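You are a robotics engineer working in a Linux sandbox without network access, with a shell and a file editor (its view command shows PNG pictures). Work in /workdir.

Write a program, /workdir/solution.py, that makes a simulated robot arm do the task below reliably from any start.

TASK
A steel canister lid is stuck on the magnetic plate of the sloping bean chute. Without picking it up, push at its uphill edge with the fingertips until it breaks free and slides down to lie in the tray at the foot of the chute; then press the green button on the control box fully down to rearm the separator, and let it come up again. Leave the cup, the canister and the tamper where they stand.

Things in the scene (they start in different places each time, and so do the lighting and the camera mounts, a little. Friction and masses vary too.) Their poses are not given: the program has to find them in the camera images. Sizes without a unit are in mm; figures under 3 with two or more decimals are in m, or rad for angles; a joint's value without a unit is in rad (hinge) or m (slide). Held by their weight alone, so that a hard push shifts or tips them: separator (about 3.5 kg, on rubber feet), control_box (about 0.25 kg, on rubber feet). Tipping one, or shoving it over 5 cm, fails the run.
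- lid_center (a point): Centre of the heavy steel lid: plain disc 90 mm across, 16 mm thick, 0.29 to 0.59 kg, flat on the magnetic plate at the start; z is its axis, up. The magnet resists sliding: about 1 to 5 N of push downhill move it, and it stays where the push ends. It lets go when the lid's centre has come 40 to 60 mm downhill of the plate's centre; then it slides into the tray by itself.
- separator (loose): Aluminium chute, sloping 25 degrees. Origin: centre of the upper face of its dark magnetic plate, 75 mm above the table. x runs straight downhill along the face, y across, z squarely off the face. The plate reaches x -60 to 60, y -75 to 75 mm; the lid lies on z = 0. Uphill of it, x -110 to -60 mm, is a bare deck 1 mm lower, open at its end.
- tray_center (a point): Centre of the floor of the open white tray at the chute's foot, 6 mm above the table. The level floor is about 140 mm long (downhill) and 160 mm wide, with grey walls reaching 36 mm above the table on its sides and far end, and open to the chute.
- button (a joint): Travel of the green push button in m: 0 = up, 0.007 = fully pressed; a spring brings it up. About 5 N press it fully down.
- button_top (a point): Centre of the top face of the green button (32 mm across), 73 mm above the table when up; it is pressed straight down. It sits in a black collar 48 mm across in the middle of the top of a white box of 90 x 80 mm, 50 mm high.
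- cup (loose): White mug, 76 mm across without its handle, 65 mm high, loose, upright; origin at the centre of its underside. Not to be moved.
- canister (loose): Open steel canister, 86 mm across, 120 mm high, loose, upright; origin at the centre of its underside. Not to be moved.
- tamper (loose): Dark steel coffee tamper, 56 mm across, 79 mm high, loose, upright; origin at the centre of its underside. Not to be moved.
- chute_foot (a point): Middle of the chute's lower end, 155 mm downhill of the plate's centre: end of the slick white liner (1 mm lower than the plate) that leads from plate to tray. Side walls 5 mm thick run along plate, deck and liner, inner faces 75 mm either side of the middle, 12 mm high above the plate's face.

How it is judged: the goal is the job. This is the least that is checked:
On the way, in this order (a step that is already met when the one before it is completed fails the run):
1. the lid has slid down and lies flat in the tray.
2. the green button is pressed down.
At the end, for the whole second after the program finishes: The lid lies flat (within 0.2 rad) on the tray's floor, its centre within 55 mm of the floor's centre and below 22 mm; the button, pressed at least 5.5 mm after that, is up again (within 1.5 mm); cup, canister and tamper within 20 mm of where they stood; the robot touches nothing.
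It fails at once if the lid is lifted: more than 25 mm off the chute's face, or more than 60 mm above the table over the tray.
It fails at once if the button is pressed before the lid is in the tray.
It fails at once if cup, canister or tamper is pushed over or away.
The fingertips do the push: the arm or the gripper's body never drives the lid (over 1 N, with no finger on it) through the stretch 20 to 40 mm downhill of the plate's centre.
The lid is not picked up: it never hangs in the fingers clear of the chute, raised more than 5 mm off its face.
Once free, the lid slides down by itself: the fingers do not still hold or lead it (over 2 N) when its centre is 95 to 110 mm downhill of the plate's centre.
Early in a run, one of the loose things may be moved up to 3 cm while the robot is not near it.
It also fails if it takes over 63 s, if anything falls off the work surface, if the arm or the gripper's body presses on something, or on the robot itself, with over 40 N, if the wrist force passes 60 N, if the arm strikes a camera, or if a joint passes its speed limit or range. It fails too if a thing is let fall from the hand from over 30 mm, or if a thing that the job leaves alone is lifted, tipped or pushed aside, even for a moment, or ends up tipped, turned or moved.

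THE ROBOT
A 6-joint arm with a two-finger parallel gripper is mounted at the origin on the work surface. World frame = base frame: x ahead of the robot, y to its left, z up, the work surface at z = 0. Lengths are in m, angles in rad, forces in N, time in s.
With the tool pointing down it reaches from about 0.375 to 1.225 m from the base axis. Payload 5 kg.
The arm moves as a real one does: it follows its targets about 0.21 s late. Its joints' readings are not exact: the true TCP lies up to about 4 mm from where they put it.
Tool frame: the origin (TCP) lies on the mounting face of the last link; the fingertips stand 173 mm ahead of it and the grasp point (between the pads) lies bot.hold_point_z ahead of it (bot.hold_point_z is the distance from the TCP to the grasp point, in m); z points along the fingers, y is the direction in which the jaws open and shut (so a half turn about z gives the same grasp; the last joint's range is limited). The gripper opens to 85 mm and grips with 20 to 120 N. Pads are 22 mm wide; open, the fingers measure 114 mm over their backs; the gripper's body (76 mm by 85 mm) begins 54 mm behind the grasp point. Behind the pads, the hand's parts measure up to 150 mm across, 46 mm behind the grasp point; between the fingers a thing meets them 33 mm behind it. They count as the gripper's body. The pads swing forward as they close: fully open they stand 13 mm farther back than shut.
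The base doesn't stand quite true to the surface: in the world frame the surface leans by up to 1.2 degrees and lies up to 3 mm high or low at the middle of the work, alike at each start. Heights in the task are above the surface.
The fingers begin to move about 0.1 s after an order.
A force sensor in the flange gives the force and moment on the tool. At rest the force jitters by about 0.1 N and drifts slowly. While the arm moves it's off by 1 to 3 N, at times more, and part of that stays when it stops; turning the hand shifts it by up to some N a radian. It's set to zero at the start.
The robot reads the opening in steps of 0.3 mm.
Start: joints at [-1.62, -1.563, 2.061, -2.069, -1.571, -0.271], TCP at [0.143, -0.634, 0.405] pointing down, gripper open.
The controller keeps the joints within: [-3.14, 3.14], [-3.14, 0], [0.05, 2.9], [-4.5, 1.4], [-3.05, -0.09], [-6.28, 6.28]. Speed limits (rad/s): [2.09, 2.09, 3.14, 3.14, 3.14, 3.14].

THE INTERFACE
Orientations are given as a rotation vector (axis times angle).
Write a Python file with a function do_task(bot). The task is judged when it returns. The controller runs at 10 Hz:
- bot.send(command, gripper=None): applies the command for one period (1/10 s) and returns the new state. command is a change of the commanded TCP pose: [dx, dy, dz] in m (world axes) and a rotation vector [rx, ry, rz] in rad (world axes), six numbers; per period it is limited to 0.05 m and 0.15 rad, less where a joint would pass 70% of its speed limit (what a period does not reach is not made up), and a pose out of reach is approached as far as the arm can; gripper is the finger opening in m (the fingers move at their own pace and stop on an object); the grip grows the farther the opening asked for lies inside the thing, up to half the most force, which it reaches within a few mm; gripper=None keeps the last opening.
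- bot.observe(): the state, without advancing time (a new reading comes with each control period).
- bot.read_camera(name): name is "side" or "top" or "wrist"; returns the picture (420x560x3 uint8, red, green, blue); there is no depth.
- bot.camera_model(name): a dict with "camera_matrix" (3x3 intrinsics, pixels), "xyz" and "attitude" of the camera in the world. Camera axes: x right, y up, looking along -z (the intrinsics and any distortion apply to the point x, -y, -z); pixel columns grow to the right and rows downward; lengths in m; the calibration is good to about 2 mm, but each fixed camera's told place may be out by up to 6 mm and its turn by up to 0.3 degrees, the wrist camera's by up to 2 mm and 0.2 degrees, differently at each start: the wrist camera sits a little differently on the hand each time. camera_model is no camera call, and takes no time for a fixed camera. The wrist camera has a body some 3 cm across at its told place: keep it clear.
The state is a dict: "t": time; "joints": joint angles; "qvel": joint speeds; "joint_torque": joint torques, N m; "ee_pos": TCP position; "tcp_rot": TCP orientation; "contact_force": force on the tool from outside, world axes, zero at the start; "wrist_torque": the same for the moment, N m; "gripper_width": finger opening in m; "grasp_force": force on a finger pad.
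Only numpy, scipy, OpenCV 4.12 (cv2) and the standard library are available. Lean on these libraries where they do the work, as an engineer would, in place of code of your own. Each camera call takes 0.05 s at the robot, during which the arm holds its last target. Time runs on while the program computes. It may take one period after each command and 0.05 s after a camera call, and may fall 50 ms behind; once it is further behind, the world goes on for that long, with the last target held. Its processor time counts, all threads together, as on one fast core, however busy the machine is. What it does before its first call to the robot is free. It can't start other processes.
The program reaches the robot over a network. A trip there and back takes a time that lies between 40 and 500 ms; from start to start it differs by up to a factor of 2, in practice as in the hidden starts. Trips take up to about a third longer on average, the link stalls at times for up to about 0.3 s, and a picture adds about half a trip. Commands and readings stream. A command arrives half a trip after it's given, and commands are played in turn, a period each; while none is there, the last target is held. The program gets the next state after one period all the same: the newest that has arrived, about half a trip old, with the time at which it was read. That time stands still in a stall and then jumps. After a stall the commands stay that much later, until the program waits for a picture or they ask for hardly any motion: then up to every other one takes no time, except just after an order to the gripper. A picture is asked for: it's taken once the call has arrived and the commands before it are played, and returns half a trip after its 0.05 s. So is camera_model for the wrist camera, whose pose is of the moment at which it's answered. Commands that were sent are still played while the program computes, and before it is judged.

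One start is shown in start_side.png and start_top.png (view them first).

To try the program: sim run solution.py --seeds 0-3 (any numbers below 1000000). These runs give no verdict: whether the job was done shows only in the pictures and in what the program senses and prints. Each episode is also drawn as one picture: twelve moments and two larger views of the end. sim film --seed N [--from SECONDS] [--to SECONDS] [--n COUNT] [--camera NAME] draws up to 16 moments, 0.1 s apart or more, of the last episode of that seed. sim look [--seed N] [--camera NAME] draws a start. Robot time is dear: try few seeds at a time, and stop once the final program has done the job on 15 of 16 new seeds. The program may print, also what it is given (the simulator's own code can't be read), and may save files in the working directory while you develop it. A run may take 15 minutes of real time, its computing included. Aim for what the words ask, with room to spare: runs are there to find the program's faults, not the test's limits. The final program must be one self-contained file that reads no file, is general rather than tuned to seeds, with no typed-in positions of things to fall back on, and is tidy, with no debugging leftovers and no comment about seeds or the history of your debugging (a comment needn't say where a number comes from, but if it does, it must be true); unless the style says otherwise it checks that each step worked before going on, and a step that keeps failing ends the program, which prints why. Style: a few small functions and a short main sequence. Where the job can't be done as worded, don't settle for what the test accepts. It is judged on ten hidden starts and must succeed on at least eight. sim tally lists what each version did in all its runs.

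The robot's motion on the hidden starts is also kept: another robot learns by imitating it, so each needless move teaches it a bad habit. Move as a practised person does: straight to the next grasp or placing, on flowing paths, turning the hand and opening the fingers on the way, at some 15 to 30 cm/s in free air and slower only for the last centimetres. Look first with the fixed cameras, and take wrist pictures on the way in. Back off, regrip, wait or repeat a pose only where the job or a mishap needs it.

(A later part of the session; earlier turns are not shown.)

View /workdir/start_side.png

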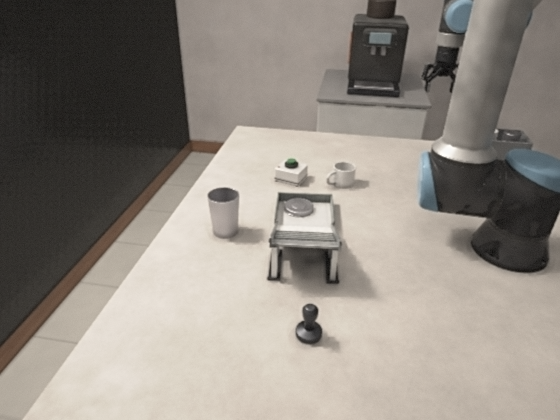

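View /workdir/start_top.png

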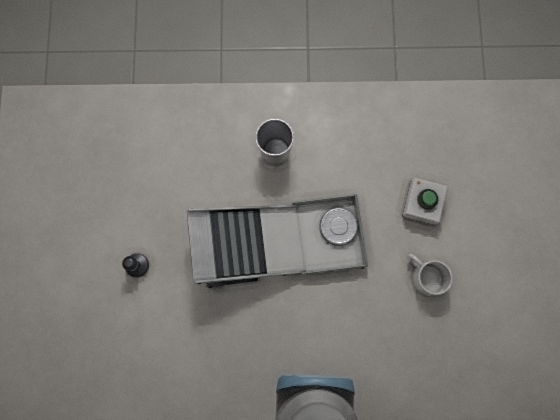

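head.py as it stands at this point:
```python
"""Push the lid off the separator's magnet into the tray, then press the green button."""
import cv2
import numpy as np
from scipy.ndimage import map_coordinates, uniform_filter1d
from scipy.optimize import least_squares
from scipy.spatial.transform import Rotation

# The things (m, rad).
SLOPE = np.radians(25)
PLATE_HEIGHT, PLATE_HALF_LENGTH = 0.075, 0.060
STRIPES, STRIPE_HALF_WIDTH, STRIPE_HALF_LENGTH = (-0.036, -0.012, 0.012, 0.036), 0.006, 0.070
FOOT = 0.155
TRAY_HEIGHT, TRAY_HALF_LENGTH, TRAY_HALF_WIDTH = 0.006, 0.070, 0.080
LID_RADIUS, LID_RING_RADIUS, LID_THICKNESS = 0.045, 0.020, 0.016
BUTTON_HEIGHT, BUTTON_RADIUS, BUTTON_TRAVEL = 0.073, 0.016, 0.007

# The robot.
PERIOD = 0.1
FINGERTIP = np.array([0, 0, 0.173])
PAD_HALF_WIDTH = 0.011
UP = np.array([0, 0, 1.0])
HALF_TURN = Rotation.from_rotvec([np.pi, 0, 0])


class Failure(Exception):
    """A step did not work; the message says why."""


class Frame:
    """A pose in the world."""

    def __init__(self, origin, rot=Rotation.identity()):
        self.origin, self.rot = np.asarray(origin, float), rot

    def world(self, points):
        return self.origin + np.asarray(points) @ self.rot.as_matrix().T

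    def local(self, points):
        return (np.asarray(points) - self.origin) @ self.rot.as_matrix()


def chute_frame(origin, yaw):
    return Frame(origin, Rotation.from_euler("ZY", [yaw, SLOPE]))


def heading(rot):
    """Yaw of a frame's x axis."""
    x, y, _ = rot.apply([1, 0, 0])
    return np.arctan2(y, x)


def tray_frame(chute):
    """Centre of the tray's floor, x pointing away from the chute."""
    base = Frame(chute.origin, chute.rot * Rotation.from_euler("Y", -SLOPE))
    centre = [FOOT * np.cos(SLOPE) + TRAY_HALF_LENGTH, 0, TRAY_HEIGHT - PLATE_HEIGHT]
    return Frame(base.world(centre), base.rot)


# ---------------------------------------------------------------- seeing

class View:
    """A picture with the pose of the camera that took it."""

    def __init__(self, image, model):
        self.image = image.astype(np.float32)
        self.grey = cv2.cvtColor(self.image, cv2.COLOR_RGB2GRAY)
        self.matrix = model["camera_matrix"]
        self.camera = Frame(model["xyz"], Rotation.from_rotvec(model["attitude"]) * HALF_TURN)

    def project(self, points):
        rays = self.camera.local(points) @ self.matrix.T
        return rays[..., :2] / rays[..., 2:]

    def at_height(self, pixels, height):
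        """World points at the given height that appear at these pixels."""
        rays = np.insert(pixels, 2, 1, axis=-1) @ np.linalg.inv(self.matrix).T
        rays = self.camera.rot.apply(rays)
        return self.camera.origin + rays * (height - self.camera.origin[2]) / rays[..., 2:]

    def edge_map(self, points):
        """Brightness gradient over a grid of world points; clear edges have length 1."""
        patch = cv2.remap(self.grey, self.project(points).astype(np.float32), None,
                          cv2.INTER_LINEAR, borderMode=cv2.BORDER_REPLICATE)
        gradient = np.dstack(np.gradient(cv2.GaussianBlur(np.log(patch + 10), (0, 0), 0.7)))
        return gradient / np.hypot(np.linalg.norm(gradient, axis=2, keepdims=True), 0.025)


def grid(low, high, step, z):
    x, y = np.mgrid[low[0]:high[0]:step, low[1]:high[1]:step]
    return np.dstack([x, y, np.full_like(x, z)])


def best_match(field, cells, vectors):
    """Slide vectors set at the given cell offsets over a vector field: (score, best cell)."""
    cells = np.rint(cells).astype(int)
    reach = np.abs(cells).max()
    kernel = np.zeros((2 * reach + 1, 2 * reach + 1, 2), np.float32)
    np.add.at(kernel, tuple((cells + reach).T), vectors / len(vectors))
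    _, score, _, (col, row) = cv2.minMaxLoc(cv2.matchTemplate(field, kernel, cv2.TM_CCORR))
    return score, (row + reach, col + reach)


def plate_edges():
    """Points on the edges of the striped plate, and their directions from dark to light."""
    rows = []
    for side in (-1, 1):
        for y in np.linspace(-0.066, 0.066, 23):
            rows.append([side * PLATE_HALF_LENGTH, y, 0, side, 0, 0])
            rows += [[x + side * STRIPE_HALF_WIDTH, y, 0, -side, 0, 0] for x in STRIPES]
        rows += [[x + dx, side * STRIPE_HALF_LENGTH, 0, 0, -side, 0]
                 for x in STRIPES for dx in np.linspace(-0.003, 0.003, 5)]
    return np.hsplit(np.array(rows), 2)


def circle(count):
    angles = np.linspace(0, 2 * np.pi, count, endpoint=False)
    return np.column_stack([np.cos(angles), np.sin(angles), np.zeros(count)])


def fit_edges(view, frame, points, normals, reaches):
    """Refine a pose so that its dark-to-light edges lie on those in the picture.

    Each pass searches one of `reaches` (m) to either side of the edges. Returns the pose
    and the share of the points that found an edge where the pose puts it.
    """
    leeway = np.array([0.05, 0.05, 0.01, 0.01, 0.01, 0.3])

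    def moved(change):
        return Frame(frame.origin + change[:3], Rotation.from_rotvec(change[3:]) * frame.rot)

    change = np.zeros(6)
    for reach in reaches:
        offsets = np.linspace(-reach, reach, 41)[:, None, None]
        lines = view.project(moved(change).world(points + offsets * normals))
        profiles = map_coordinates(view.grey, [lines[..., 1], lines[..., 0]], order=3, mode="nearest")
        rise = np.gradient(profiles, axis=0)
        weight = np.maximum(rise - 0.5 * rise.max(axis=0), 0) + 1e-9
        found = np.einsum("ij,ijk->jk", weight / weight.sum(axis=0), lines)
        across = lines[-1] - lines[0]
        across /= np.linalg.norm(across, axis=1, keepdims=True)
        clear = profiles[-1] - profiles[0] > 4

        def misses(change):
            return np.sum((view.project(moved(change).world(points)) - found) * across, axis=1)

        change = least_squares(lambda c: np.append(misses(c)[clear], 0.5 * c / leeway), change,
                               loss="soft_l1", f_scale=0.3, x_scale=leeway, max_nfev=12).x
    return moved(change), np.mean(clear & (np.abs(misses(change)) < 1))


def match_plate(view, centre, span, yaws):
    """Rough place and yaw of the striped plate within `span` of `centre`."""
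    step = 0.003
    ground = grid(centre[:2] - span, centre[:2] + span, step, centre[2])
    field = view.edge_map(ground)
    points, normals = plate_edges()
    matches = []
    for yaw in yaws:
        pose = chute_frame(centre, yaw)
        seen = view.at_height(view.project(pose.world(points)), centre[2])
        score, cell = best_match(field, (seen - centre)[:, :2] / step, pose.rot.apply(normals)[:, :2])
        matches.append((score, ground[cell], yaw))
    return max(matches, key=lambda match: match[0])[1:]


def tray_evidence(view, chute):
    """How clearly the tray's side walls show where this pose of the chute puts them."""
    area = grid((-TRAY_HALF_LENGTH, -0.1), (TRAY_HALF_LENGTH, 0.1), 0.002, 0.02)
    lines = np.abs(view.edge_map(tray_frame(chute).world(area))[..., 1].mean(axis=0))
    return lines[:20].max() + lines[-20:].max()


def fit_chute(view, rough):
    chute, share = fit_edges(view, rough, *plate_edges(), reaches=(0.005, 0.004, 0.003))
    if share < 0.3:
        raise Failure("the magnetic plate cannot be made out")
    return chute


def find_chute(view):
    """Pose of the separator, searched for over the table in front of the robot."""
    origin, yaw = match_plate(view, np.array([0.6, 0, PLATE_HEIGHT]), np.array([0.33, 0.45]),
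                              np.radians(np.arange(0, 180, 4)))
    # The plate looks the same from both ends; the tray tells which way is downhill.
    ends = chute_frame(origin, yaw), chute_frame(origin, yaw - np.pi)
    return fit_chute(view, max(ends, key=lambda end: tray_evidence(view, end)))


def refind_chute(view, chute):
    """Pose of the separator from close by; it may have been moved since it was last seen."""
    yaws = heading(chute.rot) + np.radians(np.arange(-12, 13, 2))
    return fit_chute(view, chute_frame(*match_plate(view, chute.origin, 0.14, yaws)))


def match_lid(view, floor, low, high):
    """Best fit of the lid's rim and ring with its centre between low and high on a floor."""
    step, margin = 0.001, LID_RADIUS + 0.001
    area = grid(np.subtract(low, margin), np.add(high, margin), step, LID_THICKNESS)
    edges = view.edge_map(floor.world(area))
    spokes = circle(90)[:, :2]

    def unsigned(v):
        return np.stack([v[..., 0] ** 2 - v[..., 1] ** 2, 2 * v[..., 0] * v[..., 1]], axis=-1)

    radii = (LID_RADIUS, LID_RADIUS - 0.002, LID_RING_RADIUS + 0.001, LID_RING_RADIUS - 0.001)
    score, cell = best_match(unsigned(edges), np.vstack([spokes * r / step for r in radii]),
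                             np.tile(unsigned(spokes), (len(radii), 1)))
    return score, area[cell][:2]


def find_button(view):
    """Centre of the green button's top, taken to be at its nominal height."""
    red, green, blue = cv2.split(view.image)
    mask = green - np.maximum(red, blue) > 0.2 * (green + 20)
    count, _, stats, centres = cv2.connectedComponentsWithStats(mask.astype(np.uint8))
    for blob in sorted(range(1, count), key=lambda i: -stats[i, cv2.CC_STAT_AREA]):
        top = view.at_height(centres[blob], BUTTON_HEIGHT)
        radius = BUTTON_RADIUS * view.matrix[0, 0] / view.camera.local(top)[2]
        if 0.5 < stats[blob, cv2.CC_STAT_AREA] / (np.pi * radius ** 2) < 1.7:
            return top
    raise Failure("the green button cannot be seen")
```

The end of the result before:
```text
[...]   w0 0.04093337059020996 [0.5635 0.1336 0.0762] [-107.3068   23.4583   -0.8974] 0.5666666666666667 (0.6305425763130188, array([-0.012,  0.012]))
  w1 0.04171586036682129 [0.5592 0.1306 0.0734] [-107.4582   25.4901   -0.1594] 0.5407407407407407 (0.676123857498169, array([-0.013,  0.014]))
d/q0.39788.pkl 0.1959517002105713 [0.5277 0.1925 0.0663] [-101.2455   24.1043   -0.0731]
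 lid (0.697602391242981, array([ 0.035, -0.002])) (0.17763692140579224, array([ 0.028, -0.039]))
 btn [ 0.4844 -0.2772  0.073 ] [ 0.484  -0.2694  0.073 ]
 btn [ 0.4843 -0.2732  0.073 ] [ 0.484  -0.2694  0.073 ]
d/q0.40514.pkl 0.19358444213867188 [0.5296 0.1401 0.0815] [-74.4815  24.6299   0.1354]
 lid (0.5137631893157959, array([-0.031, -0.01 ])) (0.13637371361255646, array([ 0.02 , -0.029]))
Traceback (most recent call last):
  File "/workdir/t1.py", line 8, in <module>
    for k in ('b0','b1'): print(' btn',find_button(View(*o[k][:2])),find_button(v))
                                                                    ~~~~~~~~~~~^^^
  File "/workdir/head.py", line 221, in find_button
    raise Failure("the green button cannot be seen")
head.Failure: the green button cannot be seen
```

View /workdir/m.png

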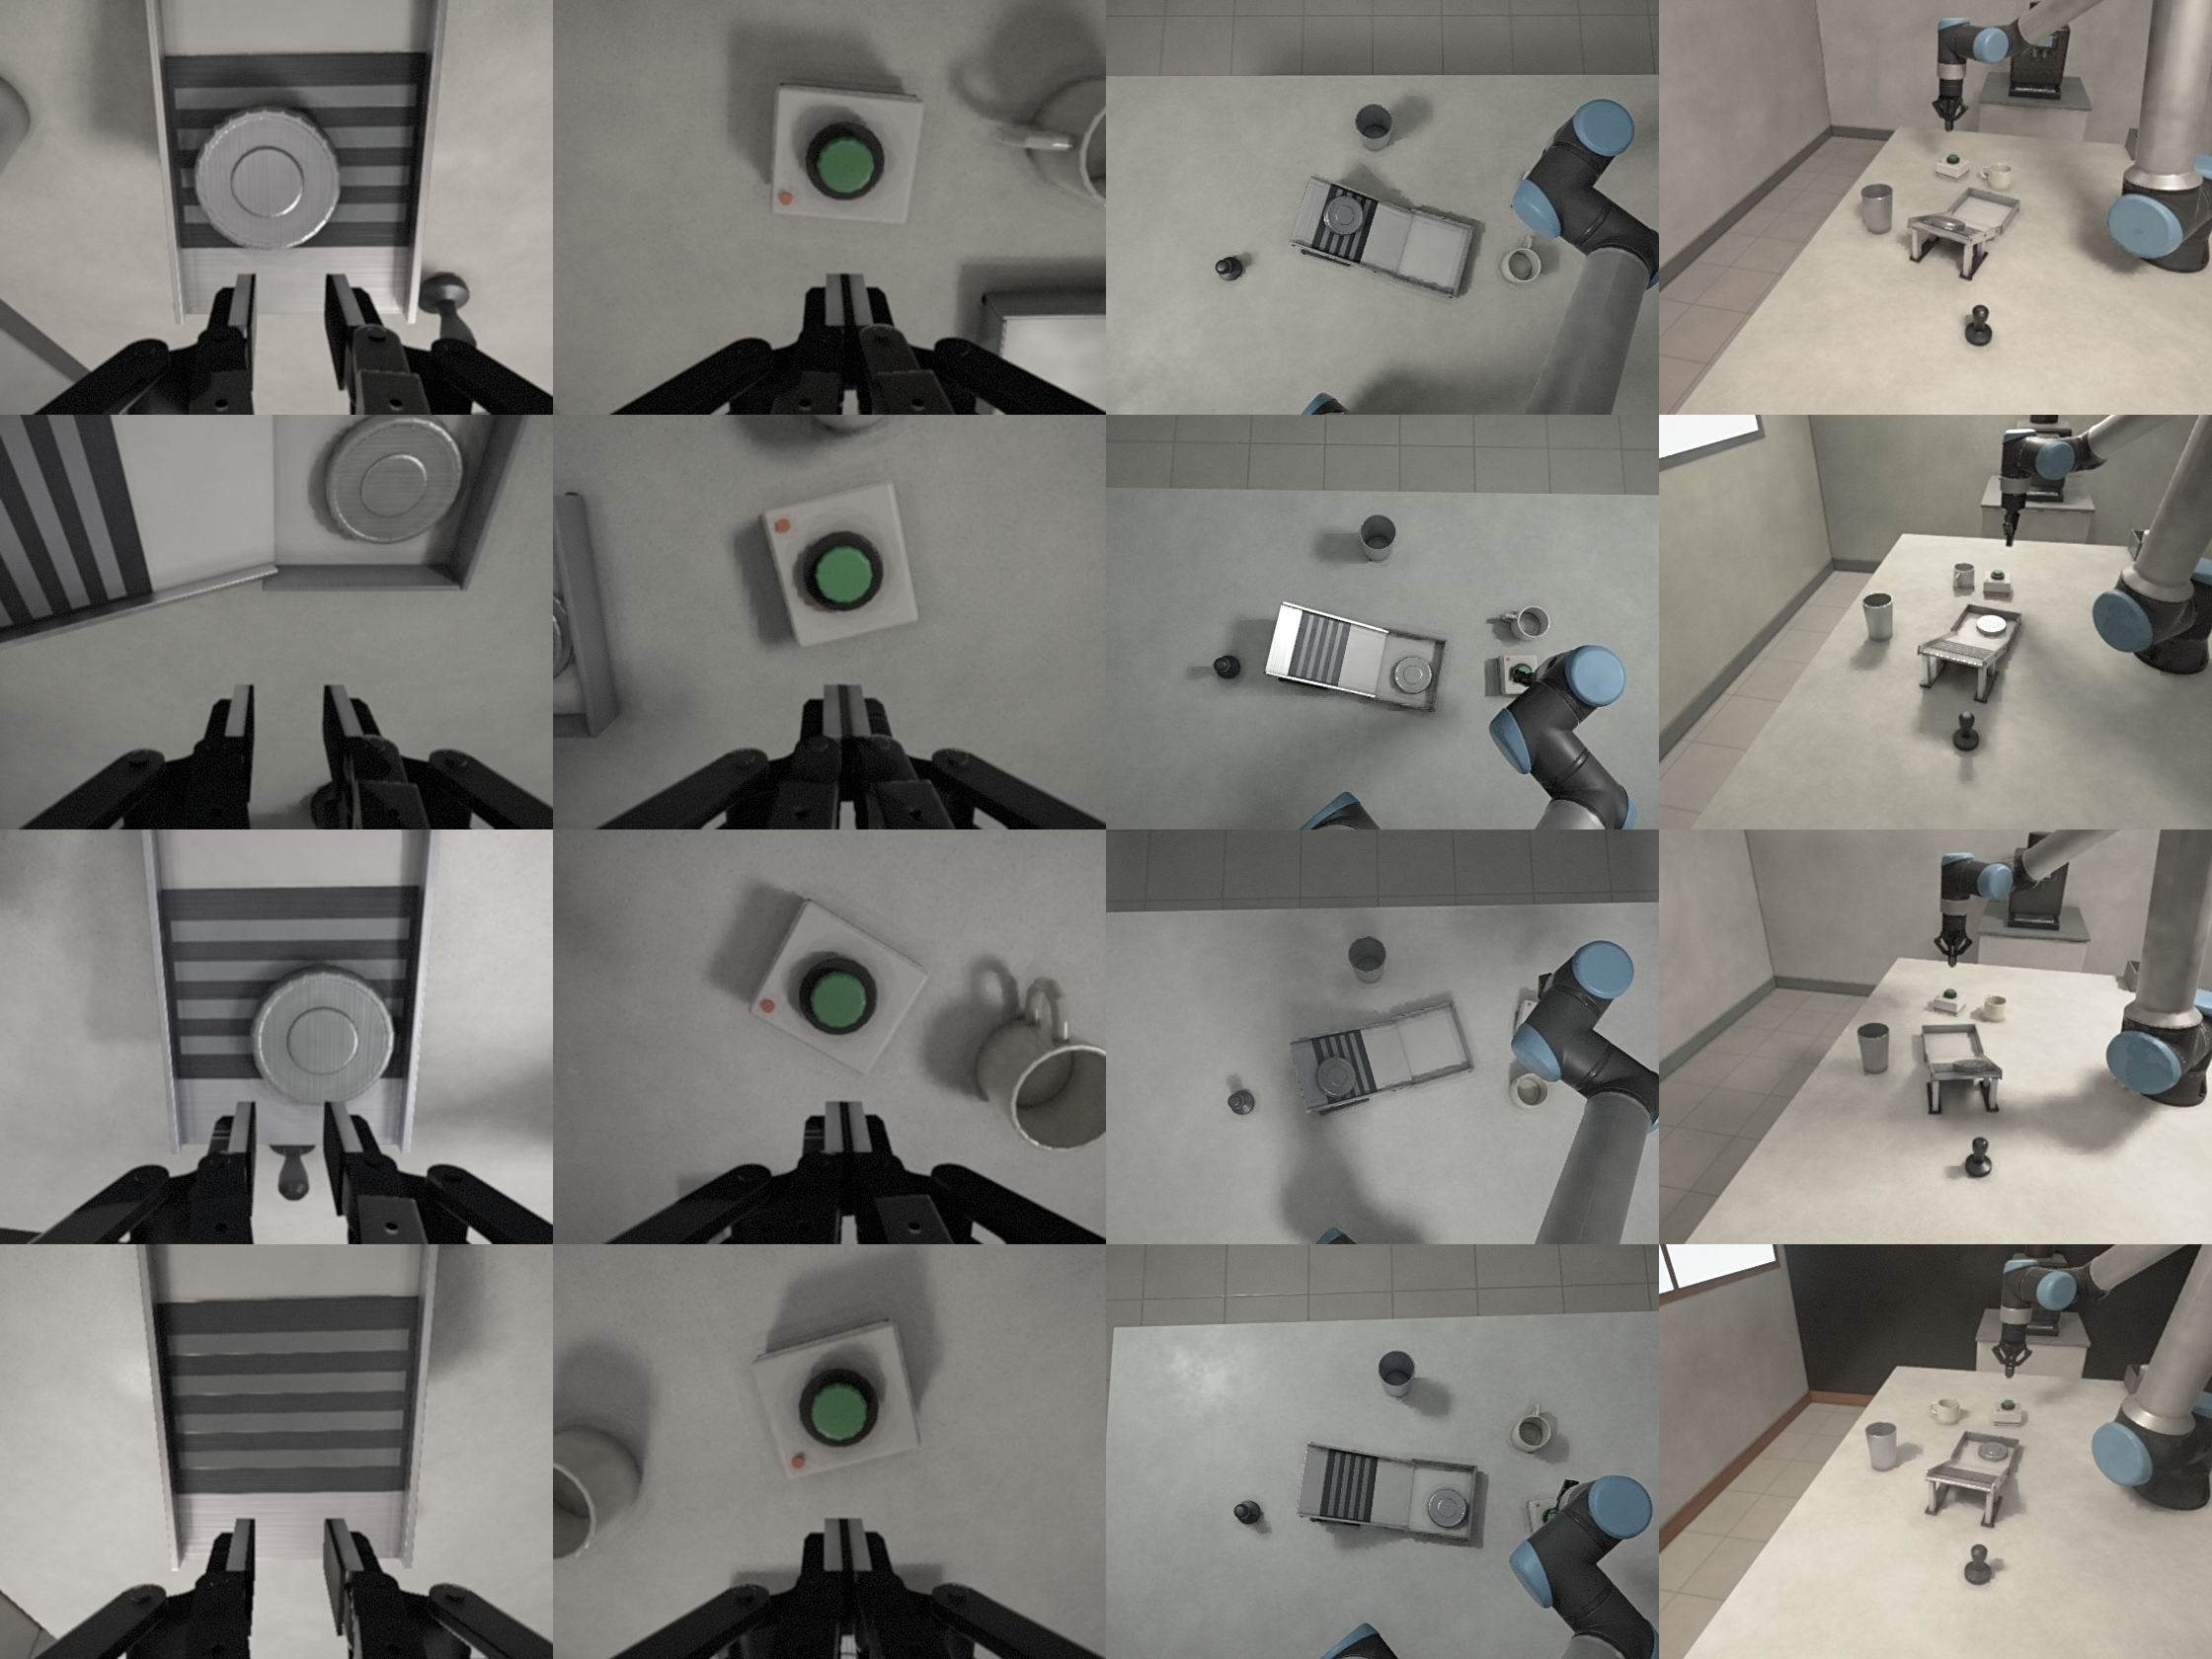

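```bash
cd /workdir; python3 - <<'E'
s=open('head.py').read()
s=s.replace("""    mask = green - np.maximum(red, blue) > 0.2 * (green + 20)
""","""    greenness = green - (red + blue) / 2
    mask = greenness > max(0.5 * cv2.blur(greenness, (5, 5)).max(), 10)
""")
open('head.py','w').write(s)
E
python3 t1.py
```

View /workdir/m.png

```text
d/q0.39569.pkl 0.20080232620239258 [0.5527 0.1298 0.0842] [-106.8591   24.9429   -0.1815]
 lid (0.5356341004371643, array([-0.015,  0.026])) (0.13206258416175842, array([ 0.034, -0.038]))
 btn [ 0.6346 -0.3171  0.073 ] [ 0.6389 -0.3168  0.073 ]
 btn [ 0.634  -0.3128  0.073 ] [ 0.6389 -0.3168  0.073 ]
  w0 0.040814876556396484 [0.5635 0.1336 0.0762] [-107.3068   23.4583   -0.8974] 0.5666666666666667 (0.6305425763130188, array([-0.012,  0.012]))
  w1 0.04011726379394531 [0.5592 0.1306 0.0734] [-107.4582   25.4901   -0.1594] 0.5407407407407407 (0.676123857498169, array([-0.013,  0.014]))
d/q0.39788.pkl 0.19571852684020996 [0.5277 0.1925 0.0663] [-101.2455   24.1043   -0.0731]
 lid (0.697602391242981, array([ 0.035, -0.002])) (0.17763692140579224, array([ 0.028, -0.039]))
 btn [ 0.4842 -0.2783  0.073 ] [ 0.4854 -0.2728  0.073 ]
 btn [ 0.4842 -0.2741  0.073 ] [ 0.4854 -0.2728  0.073 ]
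d/q0.40514.pkl 0.19456005096435547 [0.5296 0.1401 0.0815] [-74.4815  24.6299   0.1354]
 lid (0.5137631893157959, array([-0.031, -0.01 ])) (0.13637371361255646, array([ 0.02 , -0.029]))
 btn [ 0.6391 -0.3035  0.073 ] [ 0.6412 -0.3024  0.073 ]
 btn [ 0.6378 -0.2972  0.073 ] [ 0.6412 -0.3024  0.073 ]
  w0 0.04204845428466797 [0.5405 0.1517 0.0759] [-75.4425  22.4422  -0.3058] 0.6592592592592592 (0.6048721075057983, array([-0.029, -0.019]))
  w1 0.04049229621887207 [0.5381 0.1464 0.076 ] [-75.3999  22.5966  -0.5757] 0.6370370370370371 (0.6075402498245239, array([-0.029, -0.019]))
d/q0.41416.pkl 0.21089577674865723 [0.5125 0.1455 0.1111] [-98.0482  29.1791  -0.3711]
 lid (0.49237164855003357, array([ 0.077, -0.012])) (0.1283915787935257, array([-0.049, -0.028]))
 btn [ 0.44   -0.3082  0.073 ] [ 0.4425 -0.3064  0.073 ]
 btn [ 0.4411 -0.3029  0.073 ] [ 0.4425 -0.3064  0.073 ]
  w0 0.046877384185791016 [0.5264 0.1737 0.09  ] [-98.7924  38.2444  -0.1423] 0.4185185185185185 (0.1609257012605667, array([0.038, 0.032]))
  w1 0.0461421012878418 [0.5244 0.17   0.088 ] [-98.3447  23.7841  -0.9302] 0.6185185185185185 (0.1621832400560379, array([0.041, 0.028]))
[-54.   -35.25 -17.75  -5.75   6.    18.    30.    41.75  53.75  65.5 ]
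[-83.25 -81.75 -77.5  -74.5  -73.   -70.    66.    70.75  72.75  74.75
  77.75  83.  ]
```

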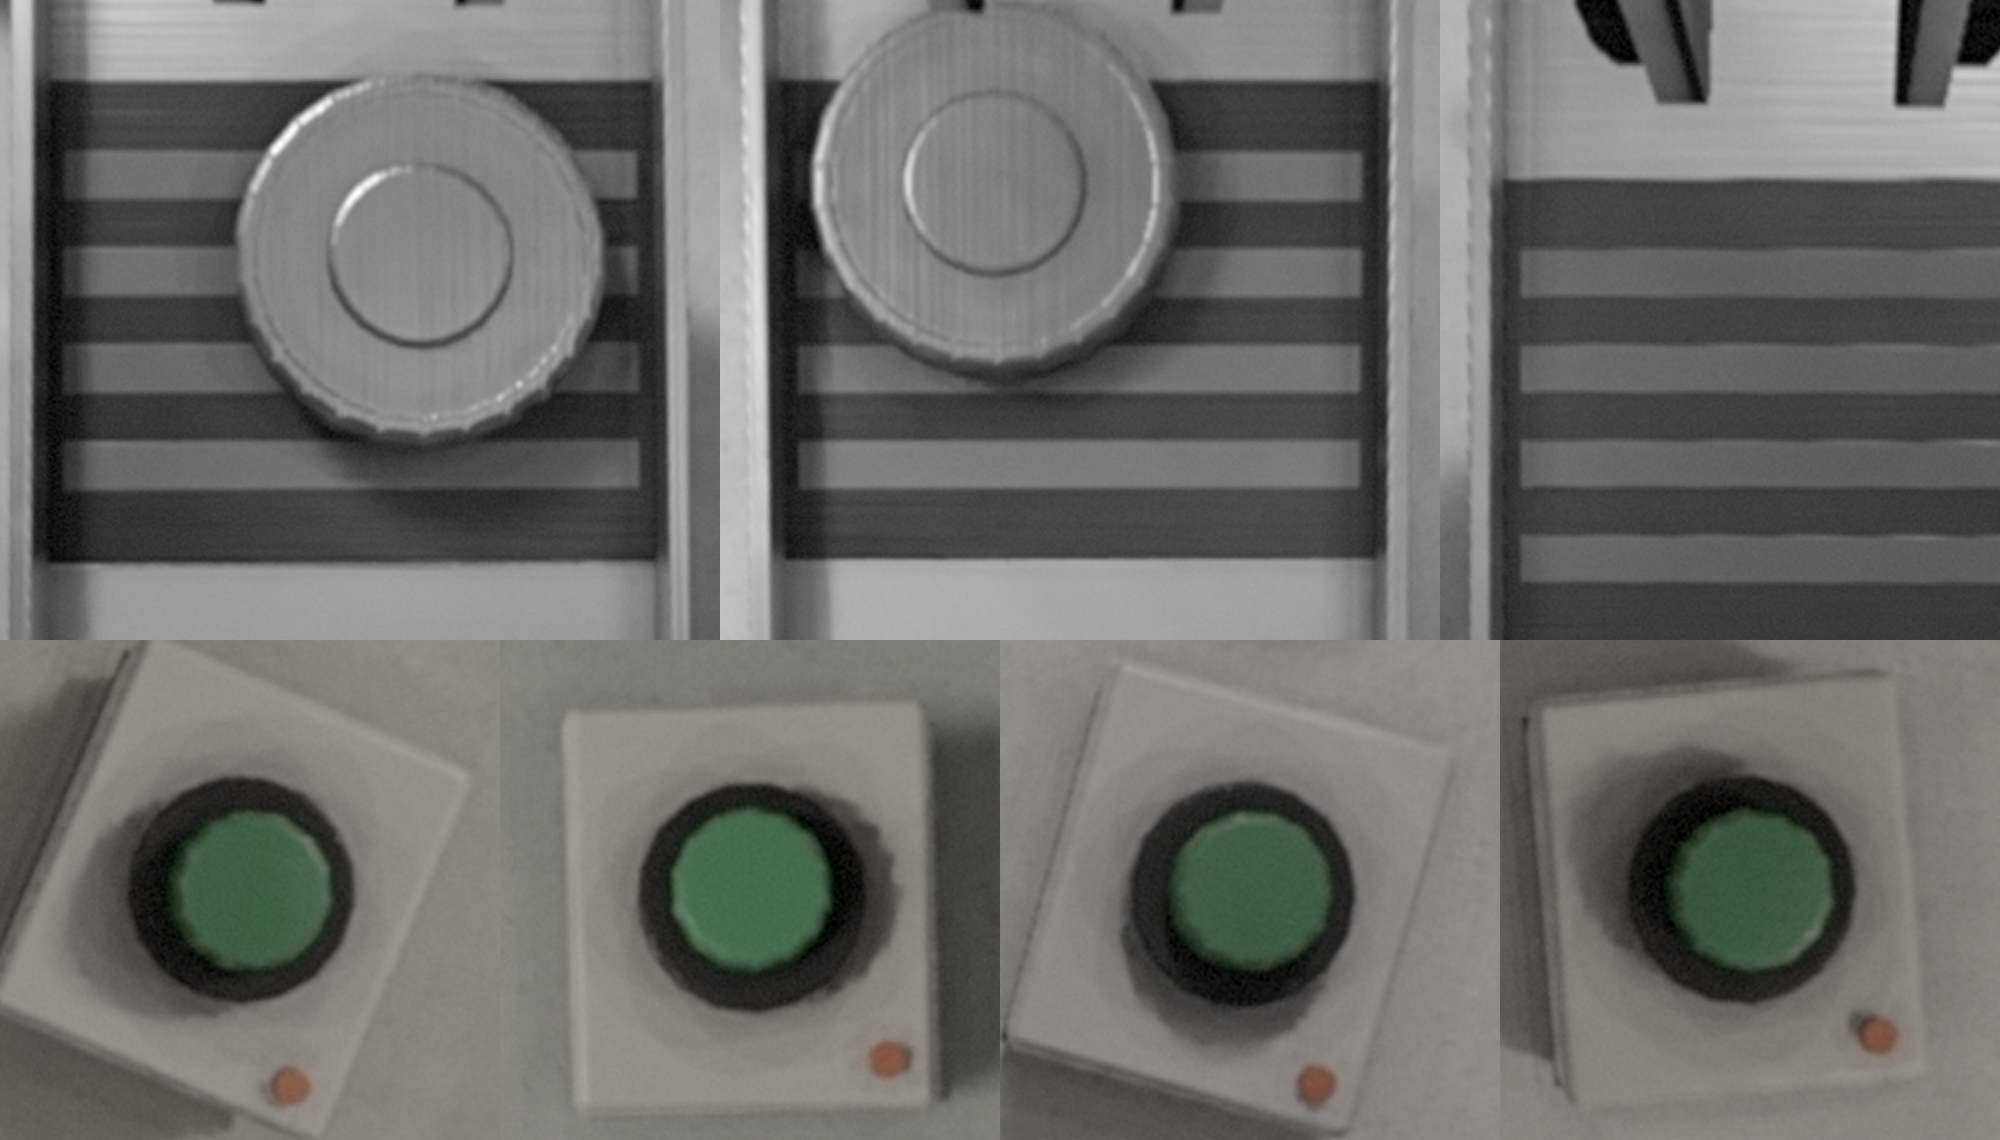

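```bash
cd /workdir; python3 - <<'E'
s=open('head.py').read()
def rep(a,b):
    global s
    assert a in s,a
    s=s.replace(a,b)
rep("PLATE_HEIGHT, PLATE_HALF_LENGTH = 0.075, 0.060","PLATE_HEIGHT, PLATE_HALF_LENGTH, PLATE_HALF_WIDTH = 0.075, 0.060, 0.075")
rep("0.006, 0.070\nFOOT","0.006, 0.071\nFOOT")
rep("0.045, 0.020, 0.016","0.045, 0.0225, 0.016")
a=s.index("def plate_edges"); b=s.index("def circle")
s=s[:a]+'''def plate_edges():
    """Points on the edges of the striped plate, and their directions from dark to light."""
    rows = []
    for side in (-1, 1):
        rows += [[side * PLATE_HALF_LENGTH, y, 0, side, 0, 0] for y in np.linspace(-0.07, 0.07, 40)]
        rows += [[x, side * PLATE_HALF_WIDTH, 0, 0, side, 0] for x in np.linspace(-0.055, 0.055, 30)]
        rows += [[x + side * STRIPE_HALF_WIDTH, y, 0, -side, 0, 0]
                 for x in STRIPES for y in np.linspace(-0.066, 0.066, 20)]
    return np.hsplit(np.array(rows), 2)


'''+s[b:]
rep("STRIPES, STRIPE_HALF_WIDTH, STRIPE_HALF_LENGTH = (-0.036, -0.012, 0.012, 0.036), 0.006, 0.071","STRIPES, STRIPE_HALF_WIDTH = (-0.036, -0.012, 0.012, 0.036), 0.006")
a=s.index("def fit_edges"); b=s.index("def match_plate")
s=s[:a]+'''def fit_plate(view, origin, yaw, height_leeway):
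    """Refine the separator's pose until the plate's edges lie on those in the picture."""
    points, normals = plate_edges()
    pose = rough = np.append(origin, yaw)
    leeway = np.array([0.05, 0.05, height_leeway, 0.3])
    for reach in (0.005, 0.004, 0.003):
        offsets = np.linspace(-reach, reach, 41)[:, None, None]
        lines = view.project(chute_frame(pose[:3], pose[3]).world(points + offsets * normals))
        profiles = map_coordinates(view.grey, [lines[..., 1], lines[..., 0]], order=1, mode="nearest")
        rise = np.gradient(profiles, axis=0)
        weight = np.maximum(rise - 0.5 * rise.max(axis=0), 0) + 1e-9
        found = np.einsum("ij,ijk->jk", weight / weight.sum(axis=0), lines)
        across = lines[-1] - lines[0]
        across /= np.linalg.norm(across, axis=1, keepdims=True)
        clear = profiles[-1] - profiles[0] > 4

        def misses(p):
            pixels = view.project(chute_frame(p[:3], p[3]).world(points))
            return np.sum((pixels - found) * across, axis=1)[clear]

        pose = least_squares(lambda p: np.append(misses(p), (p - rough) / leeway), pose,
                             loss="soft_l1", f_scale=0.5, x_scale=leeway, max_nfev=15).x
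    global SH; SH=np.sum(np.abs(misses(pose)) < 1.5)/len(points)
    if np.sum(np.abs(misses(pose)) < 1.5) < 0.35 * len(points):
        raise Failure("the magnetic plate cannot be made out")
    return chute_frame(pose[:3], pose[3])


'''+s[b:]
a=s.index("def fit_chute"); b=s.index("def find_chute"); s=s[:a]+s[b:]
rep('''    ends = chute_frame(origin, yaw), chute_frame(origin, yaw - np.pi)
    return fit_chute(view, max(ends, key=lambda end: tray_evidence(view, end)))''','''    yaw = max(yaw, yaw - np.pi, key=lambda end: tray_evidence(view, chute_frame(origin, end)))
    return fit_plate(view, origin, yaw, height_leeway=1e-4)''')
rep("return fit_chute(view, chute_frame(*match_plate(view, chute.origin, 0.14, yaws)))","return fit_plate(view, *match_plate(view, chute.origin, 0.15, yaws), height_leeway=0.01)")
open('head.py','w').write(s)
E
cat > t2.py <<'E'
from head import *
import head,pickle,glob,time
np.set_printoptions(precision=4,suppress=True)
for f in sorted(glob.glob('d/q*')):
    o=pickle.load(open(f,'rb')); v=View(*o['top'][:2]); c=find_chute(v); print(f,c.origin,np.degrees(heading(c.rot)),head.SH)
    if '39788' in f: continue
    w=View(*o['w1'][:2])
    for dx in ((0,0,0),(.03,0,.008),(0,.035,-.008),(0,-.035,0)):
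        d=refind_chute(w,Frame(c.origin+dx,c.rot)); print('   ',d.origin,np.degrees(heading(d.rot)),head.SH,match_lid(w,d,(-.04,-.035),(.06,.035)))
    for t,s in o['log'][40:46]: print(t, s['t'],s['ee_pos']+Rotation.from_rotvec(s['tcp_rot']).apply(FINGERTIP))
    for k in('w0','w1'): s=o[k][2]; print(k,s['t'],s['ee_pos']+Rotation.from_rotvec(s['tcp_rot']).apply(FINGERTIP),o[k][1]['xyz'])
m=dict(o['top'][1]); m['xyz']=np.array([.395,.065,1.30]); m['attitude']=np.array([.133,-.157,-1.57])
for s in range(4,44):
    v=View(cv2.imread(f'L/top_{s}.png')[...,::-1],m); c=find_chute(v); fl=chute_frame(c.origin,heading(c.rot)+np.pi)
    a,b=match_lid(v,c,(-.04,-.035),(.16,.035)),match_lid(v,tray_frame(c),(-.06,-.04),(.035,.04))
    print(s,c.origin[:2],'%.0f sh %.2f ev %.2f %.2f'%(np.degrees(heading(c.rot)),head.SH,tray_evidence(v,c),tray_evidence(v,fl)),'%.2f'%a[0],a[1],'%.2f'%b[0],b[1],find_button(v)[:2])
E
python3 t2.py
```

```text
d/q0.39569.pkl [0.5655 0.1269 0.075 ] -106.88630123593816 0.7966666666666666
    [0.5562 0.1288 0.0781] -107.15124827002508 0.45 (0.5722303986549377, array([-0.013,  0.016]))
    [0.5562 0.1288 0.0781] -107.15818003621351 0.4533333333333333 (0.5717473030090332, array([-0.013,  0.016]))
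    [0.5528 0.1317 0.0746] -107.42791926309378 0.64 (0.6335893273353577, array([-0.013,  0.02 ]))
    [0.5562 0.1288 0.0781] -107.15149142257877 0.45 (0.5719627737998962, array([-0.013,  0.016]))
[0.5475 0.0882 0.1972] 4.3083 [0.5266 0.0495 0.199 ]
[0.5515 0.0952 0.1969] 4.4167 [0.5341 0.0633 0.1984]
[0.5544 0.1004 0.1966] 4.5 [0.5393 0.0727 0.1979]
[0.5561 0.1035 0.1965] 4.6083 [0.545  0.0831 0.1975]
[0.5567 0.1046 0.1964] 4.7167 [0.5496 0.0915 0.197 ]
[0.557  0.1033 0.1964] 5.6833 [0.5567 0.1046 0.1964]
w0 4.9417 [0.5551 0.1017 0.1966] [ 0.5228 -0.0185  0.2941]
w1 5.2833 [0.5566 0.1045 0.1964] [ 0.5233 -0.0175  0.294 ]
d/q0.39788.pkl [0.5379 0.1895 0.075 ] -101.28976449946221 0.85
d/q0.40514.pkl [0.5425 0.144  0.075 ] -74.51702358943622 0.82
    [0.5399 0.1479 0.0741] -75.35672179145598 0.67 (0.5642209649085999, array([-0.03 , -0.021]))
    [0.5379 0.1457 0.0771] -75.57048946070498 0.47 (0.5221761465072632, array([-0.027, -0.02 ]))
    [0.5333 0.1467 0.0733] -75.39402382571683 0.6566666666666666 (0.584515392780304, array([-0.031, -0.015]))
    [0.5379 0.1457 0.0772] -75.59035130172707 0.47333333333333333 (0.5197463631629944, array([-0.027, -0.02 ]))
[0.5396 0.1053 0.1972] 4.3333 [0.5147 0.0575 0.1995]
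[0.5435 0.1125 0.1969] 4.4083 [0.5203 0.0681 0.199 ]
[0.5464 0.1178 0.1966] 4.5083 [0.5271 0.081  0.1984]
[0.5481 0.1211 0.1965] 4.6333 [0.5343 0.0947 0.1977]
[0.5487 0.1222 0.1964] 4.7167 [0.5383 0.1023 0.1974]
[0.549  0.1209 0.1964] 5.825 [0.5487 0.1222 0.1964]
w0 5.0167 [0.547  0.1189 0.1966] [ 0.5844 -0.0001  0.2941]
w1 5.3667 [0.5486 0.122  0.1964] [0.585  0.0009 0.294 ]
d/q0.41416.pkl [0.5237 0.1474 0.075 ] -97.94065107793617 0.9533333333333334
    [0.5206 0.1483 0.0784] -98.58801759387828 0.69 (0.18808609247207642, array([0.019, 0.029]))
    [0.5206 0.1483 0.0784] -98.58829495953829 0.69 (0.18826739490032196, array([0.019, 0.029]))
    [0.5297 0.1485 0.0759] -98.58457936137141 0.8166666666666667 (0.1875990927219391, array([0.018, 0.022]))
    [0.5206 0.1483 0.0784] -98.58791483979842 0.69 (0.18819841742515564, array([0.019, 0.029]))
[0.5125 0.1079 0.1972] 4.2833 [0.4951 0.0717 0.1989]
[0.5161 0.1152 0.1969] 4.3917 [0.5018 0.0854 0.1983]
[0.5187 0.1205 0.1966] 4.4833 [0.5067 0.0955 0.1978]
[0.5204 0.1237 0.1965] 4.5833 [0.5113 0.1049 0.1974]
[0.5209 0.1248 0.1964] 4.6833 [0.5149 0.1124 0.197 ]
[0.5207 0.1235 0.1964] 5.475 [0.5209 0.1248 0.1964]
w0 4.8833 [0.5193 0.1216 0.1966] [ 0.5041 -0.0024  0.2942]
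w1 5.1333 [0.5207 0.1245 0.1964] [ 0.5047 -0.0009  0.294 ]
4 [0.5825 0.1388] -110 sh 1.00 ev 1.83 0.31 0.18 [ 0.01  -0.033] 0.61 [ 0.019 -0.007] [ 0.4473 -0.283 ]
5 [0.577 0.178] -97 sh 1.00 ev 1.93 0.35 0.18 [ 0.01  -0.035] 0.54 [ 0.02  -0.008] [ 0.6263 -0.2634]
6 [0.5483 0.1415] -95 sh 1.00 ev 1.78 0.39 0.17 [0.033 0.035] 0.53 [0.022 0.004] [ 0.5897 -0.2618]
7 [0.575  0.1711] -106 sh 1.00 ev 1.97 0.28 0.19 [0.034 0.034] 0.59 [0.022 0.012] [ 0.4428 -0.2964]
8 [0.5474 0.2052] -82 sh 1.00 ev 1.88 0.41 0.17 [ 0.01  -0.035] 0.63 [ 0.021 -0.008] [ 0.597  -0.2948]
9 [0.5692 0.1283] -78 sh 0.84 ev 1.90 0.31 0.49 [-0.002  0.013] 0.11 [0.027 0.029] [ 0.6108 -0.2714]
10 [0.6029 0.1308] -104 sh 1.00 ev 1.90 0.35 0.18 [ 0.01  -0.034] 0.61 [ 0.018 -0.016] [ 0.4736 -0.2498]
11 [0.5279 0.1302] -106 sh 1.00 ev 1.82 0.47 0.16 [ 0.01  -0.036] 0.55 [0.019 0.014] [ 0.4891 -0.2993]
12 [0.5407 0.1952] -102 sh 0.79 ev 1.92 0.50 0.67 [ 0.027 -0.013] 0.17 [0.026 0.032] [ 0.4833 -0.265 ]
13 [0.5815 0.1739] -98 sh 1.00 ev 1.88 0.47 0.17 [0.033 0.031] 0.51 [0.021 0.019] [ 0.4968 -0.2703]
14 [0.5933 0.144 ] -79 sh 1.00 ev 1.96 0.23 0.17 [0.076 0.029] 0.64 [0.023 0.002] [ 0.4742 -0.2777]
15 [0.58   0.1591] -107 sh 1.00 ev 1.93 0.41 0.16 [-0.021  0.029] 0.57 [ 0.022 -0.017] [ 0.4722 -0.2799]
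16 [0.5541 0.1355] -103 sh 0.66 ev 1.90 0.42 0.68 [-0.017 -0.02 ] 0.19 [ 0.031 -0.037] [ 0.3992 -0.269 ]
17 [0.58   0.1003] -96 sh 1.00 ev 1.93 0.50 0.17 [0.032 0.03 ] 0.52 [ 0.023 -0.005] [ 0.4741 -0.332 ]
18 [0.5713 0.1539] -106 sh 1.00 ev 1.83 0.34 0.18 [ 0.01  -0.034] 0.49 [0.019 0.001] [ 0.4767 -0.3188]
19 [0.5297 0.1984] -105 sh 0.91 ev 1.89 0.48 0.17 [-0.041 -0.036] 0.57 [0.021 0.019] [ 0.4487 -0.2568]
20 [0.5509 0.1559] -89 sh 1.00 ev 1.79 0.44 0.18 [ 0.076 -0.034] 0.53 [ 0.019 -0.021] [ 0.6219 -0.2985]
21 [0.5572 0.1734] -104 sh 0.79 ev 1.89 0.27 0.59 [-0.018  0.018] 0.16 [0.032 0.04 ] [ 0.6336 -0.2905]
22 [0.5463 0.1068] -85 sh 0.77 ev 1.96 0.38 0.64 [-0.024  0.018] 0.13 [0.028 0.035] [ 0.4462 -0.3117]
23 [0.586  0.1576] -105 sh 0.83 ev 1.95 0.30 0.58 [-0.016  0.011] 0.18 [0.033 0.037] [ 0.4877 -0.2878]
24 [0.5433 0.1219] -91 sh 0.78 ev 1.96 0.56 0.53 [-0.02  0.  ] 0.12 [ 0.032 -0.04 ] [ 0.6257 -0.3351]
25 [0.5527 0.1015] -93 sh 0.90 ev 1.97 0.33 0.55 [ 0.062 -0.014] 0.20 [0.032 0.039] [ 0.6432 -0.2743]
26 [0.5608 0.1166] -84 sh 0.81 ev 1.80 0.17 0.55 [ 0.003 -0.001] 0.15 [0.029 0.039] [ 0.467  -0.3075]
27 [0.5891 0.1151] -98 sh 1.00 ev 1.97 0.41 0.21 [0.032 0.033] 0.57 [0.018 0.01 ] [ 0.471  -0.2784]
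28 [0.5621 0.1665] -107 sh 1.00 ev 1.96 0.13 0.18 [-0.021  0.032] 0.58 [ 0.013 -0.007] [ 0.4514 -0.2895]
29 [0.5231 0.1293] -97 sh 0.88 ev 1.94 0.41 0.54 [ 0.057 -0.019] 0.13 [0.035 0.03 ] [ 0.4472 -0.3335]
30 [0.5241 0.142 ] -86 sh 0.84 ev 1.91 0.84 0.72 [-0.014  0.012] 0.17 [0.03  0.034] [ 0.6364 -0.2986]
31 [0.5587 0.1145] -85 sh 1.00 ev 1.87 0.21 0.17 [ 0.075 -0.034] 0.53 [-0.031 -0.021] [ 0.5154 -0.2993]
32 [0.5498 0.156 ] -95 sh 1.00 ev 1.92 0.47 0.18 [-0.005  0.028] 0.56 [0.025 0.021] [ 0.6525 -0.2712]
33 [0.5711 0.1442] -100 sh 1.00 ev 1.93 0.38 0.16 [ 0.078 -0.029] 0.62 [ 0.025 -0.006] [ 0.4599 -0.3056]
34 [0.5268 0.1787] -86 sh 0.95 ev 1.89 0.44 0.17 [-0.021 -0.035] 0.56 [0.019 0.01 ] [ 0.6214 -0.3056]
35 [0.5355 0.1381] -74 sh 0.80 ev 1.82 0.21 0.56 [-0.032 -0.022] 0.11 [ 0.025 -0.041] [ 0.6402 -0.3122]
36 [0.5404 0.1573] -94 sh 1.00 ev 1.96 0.45 0.19 [0.01  0.032] 0.49 [0.021 0.001] [ 0.4523 -0.2892]
37 [0.5552 0.1412] -82 sh 1.00 ev 1.88 0.56 0.16 [0.075 0.025] 0.51 [ 0.024 -0.005] [ 0.6142 -0.3342]
38 [0.5749 0.1089] -87 sh 1.00 ev 1.97 0.34 0.17 [0.076 0.028] 0.56 [ 0.023 -0.018] [ 0.4765 -0.3067]
39 [0.5572 0.1569] -96 sh 0.83 ev 1.91 0.46 0.61 [-0.017  0.009] 0.22 [0.031 0.04 ] [ 0.6142 -0.2937]
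40 [0.5572 0.1461] -105 sh 1.00 ev 1.92 0.12 0.18 [-0.006  0.028] 0.58 [0.021 0.015] [ 0.6207 -0.3316]
41 [0.5967 0.1758] -79 sh 0.79 ev 1.95 0.36 0.57 [-0.013 -0.009] 0.16 [0.024 0.038] [ 0.4712 -0.2887]
42 [0.5885 0.1574] -85 sh 1.00 ev 1.97 0.25 0.17 [0.076 0.028] 0.57 [0.024 0.017] [ 0.6311 -0.263 ]
43 [0.567  0.1087] -79 sh 1.00 ev 1.94 0.12 0.18 [0.009 0.033] 0.59 [ 0.026 -0.01 ] [ 0.6116 -0.3098]
```

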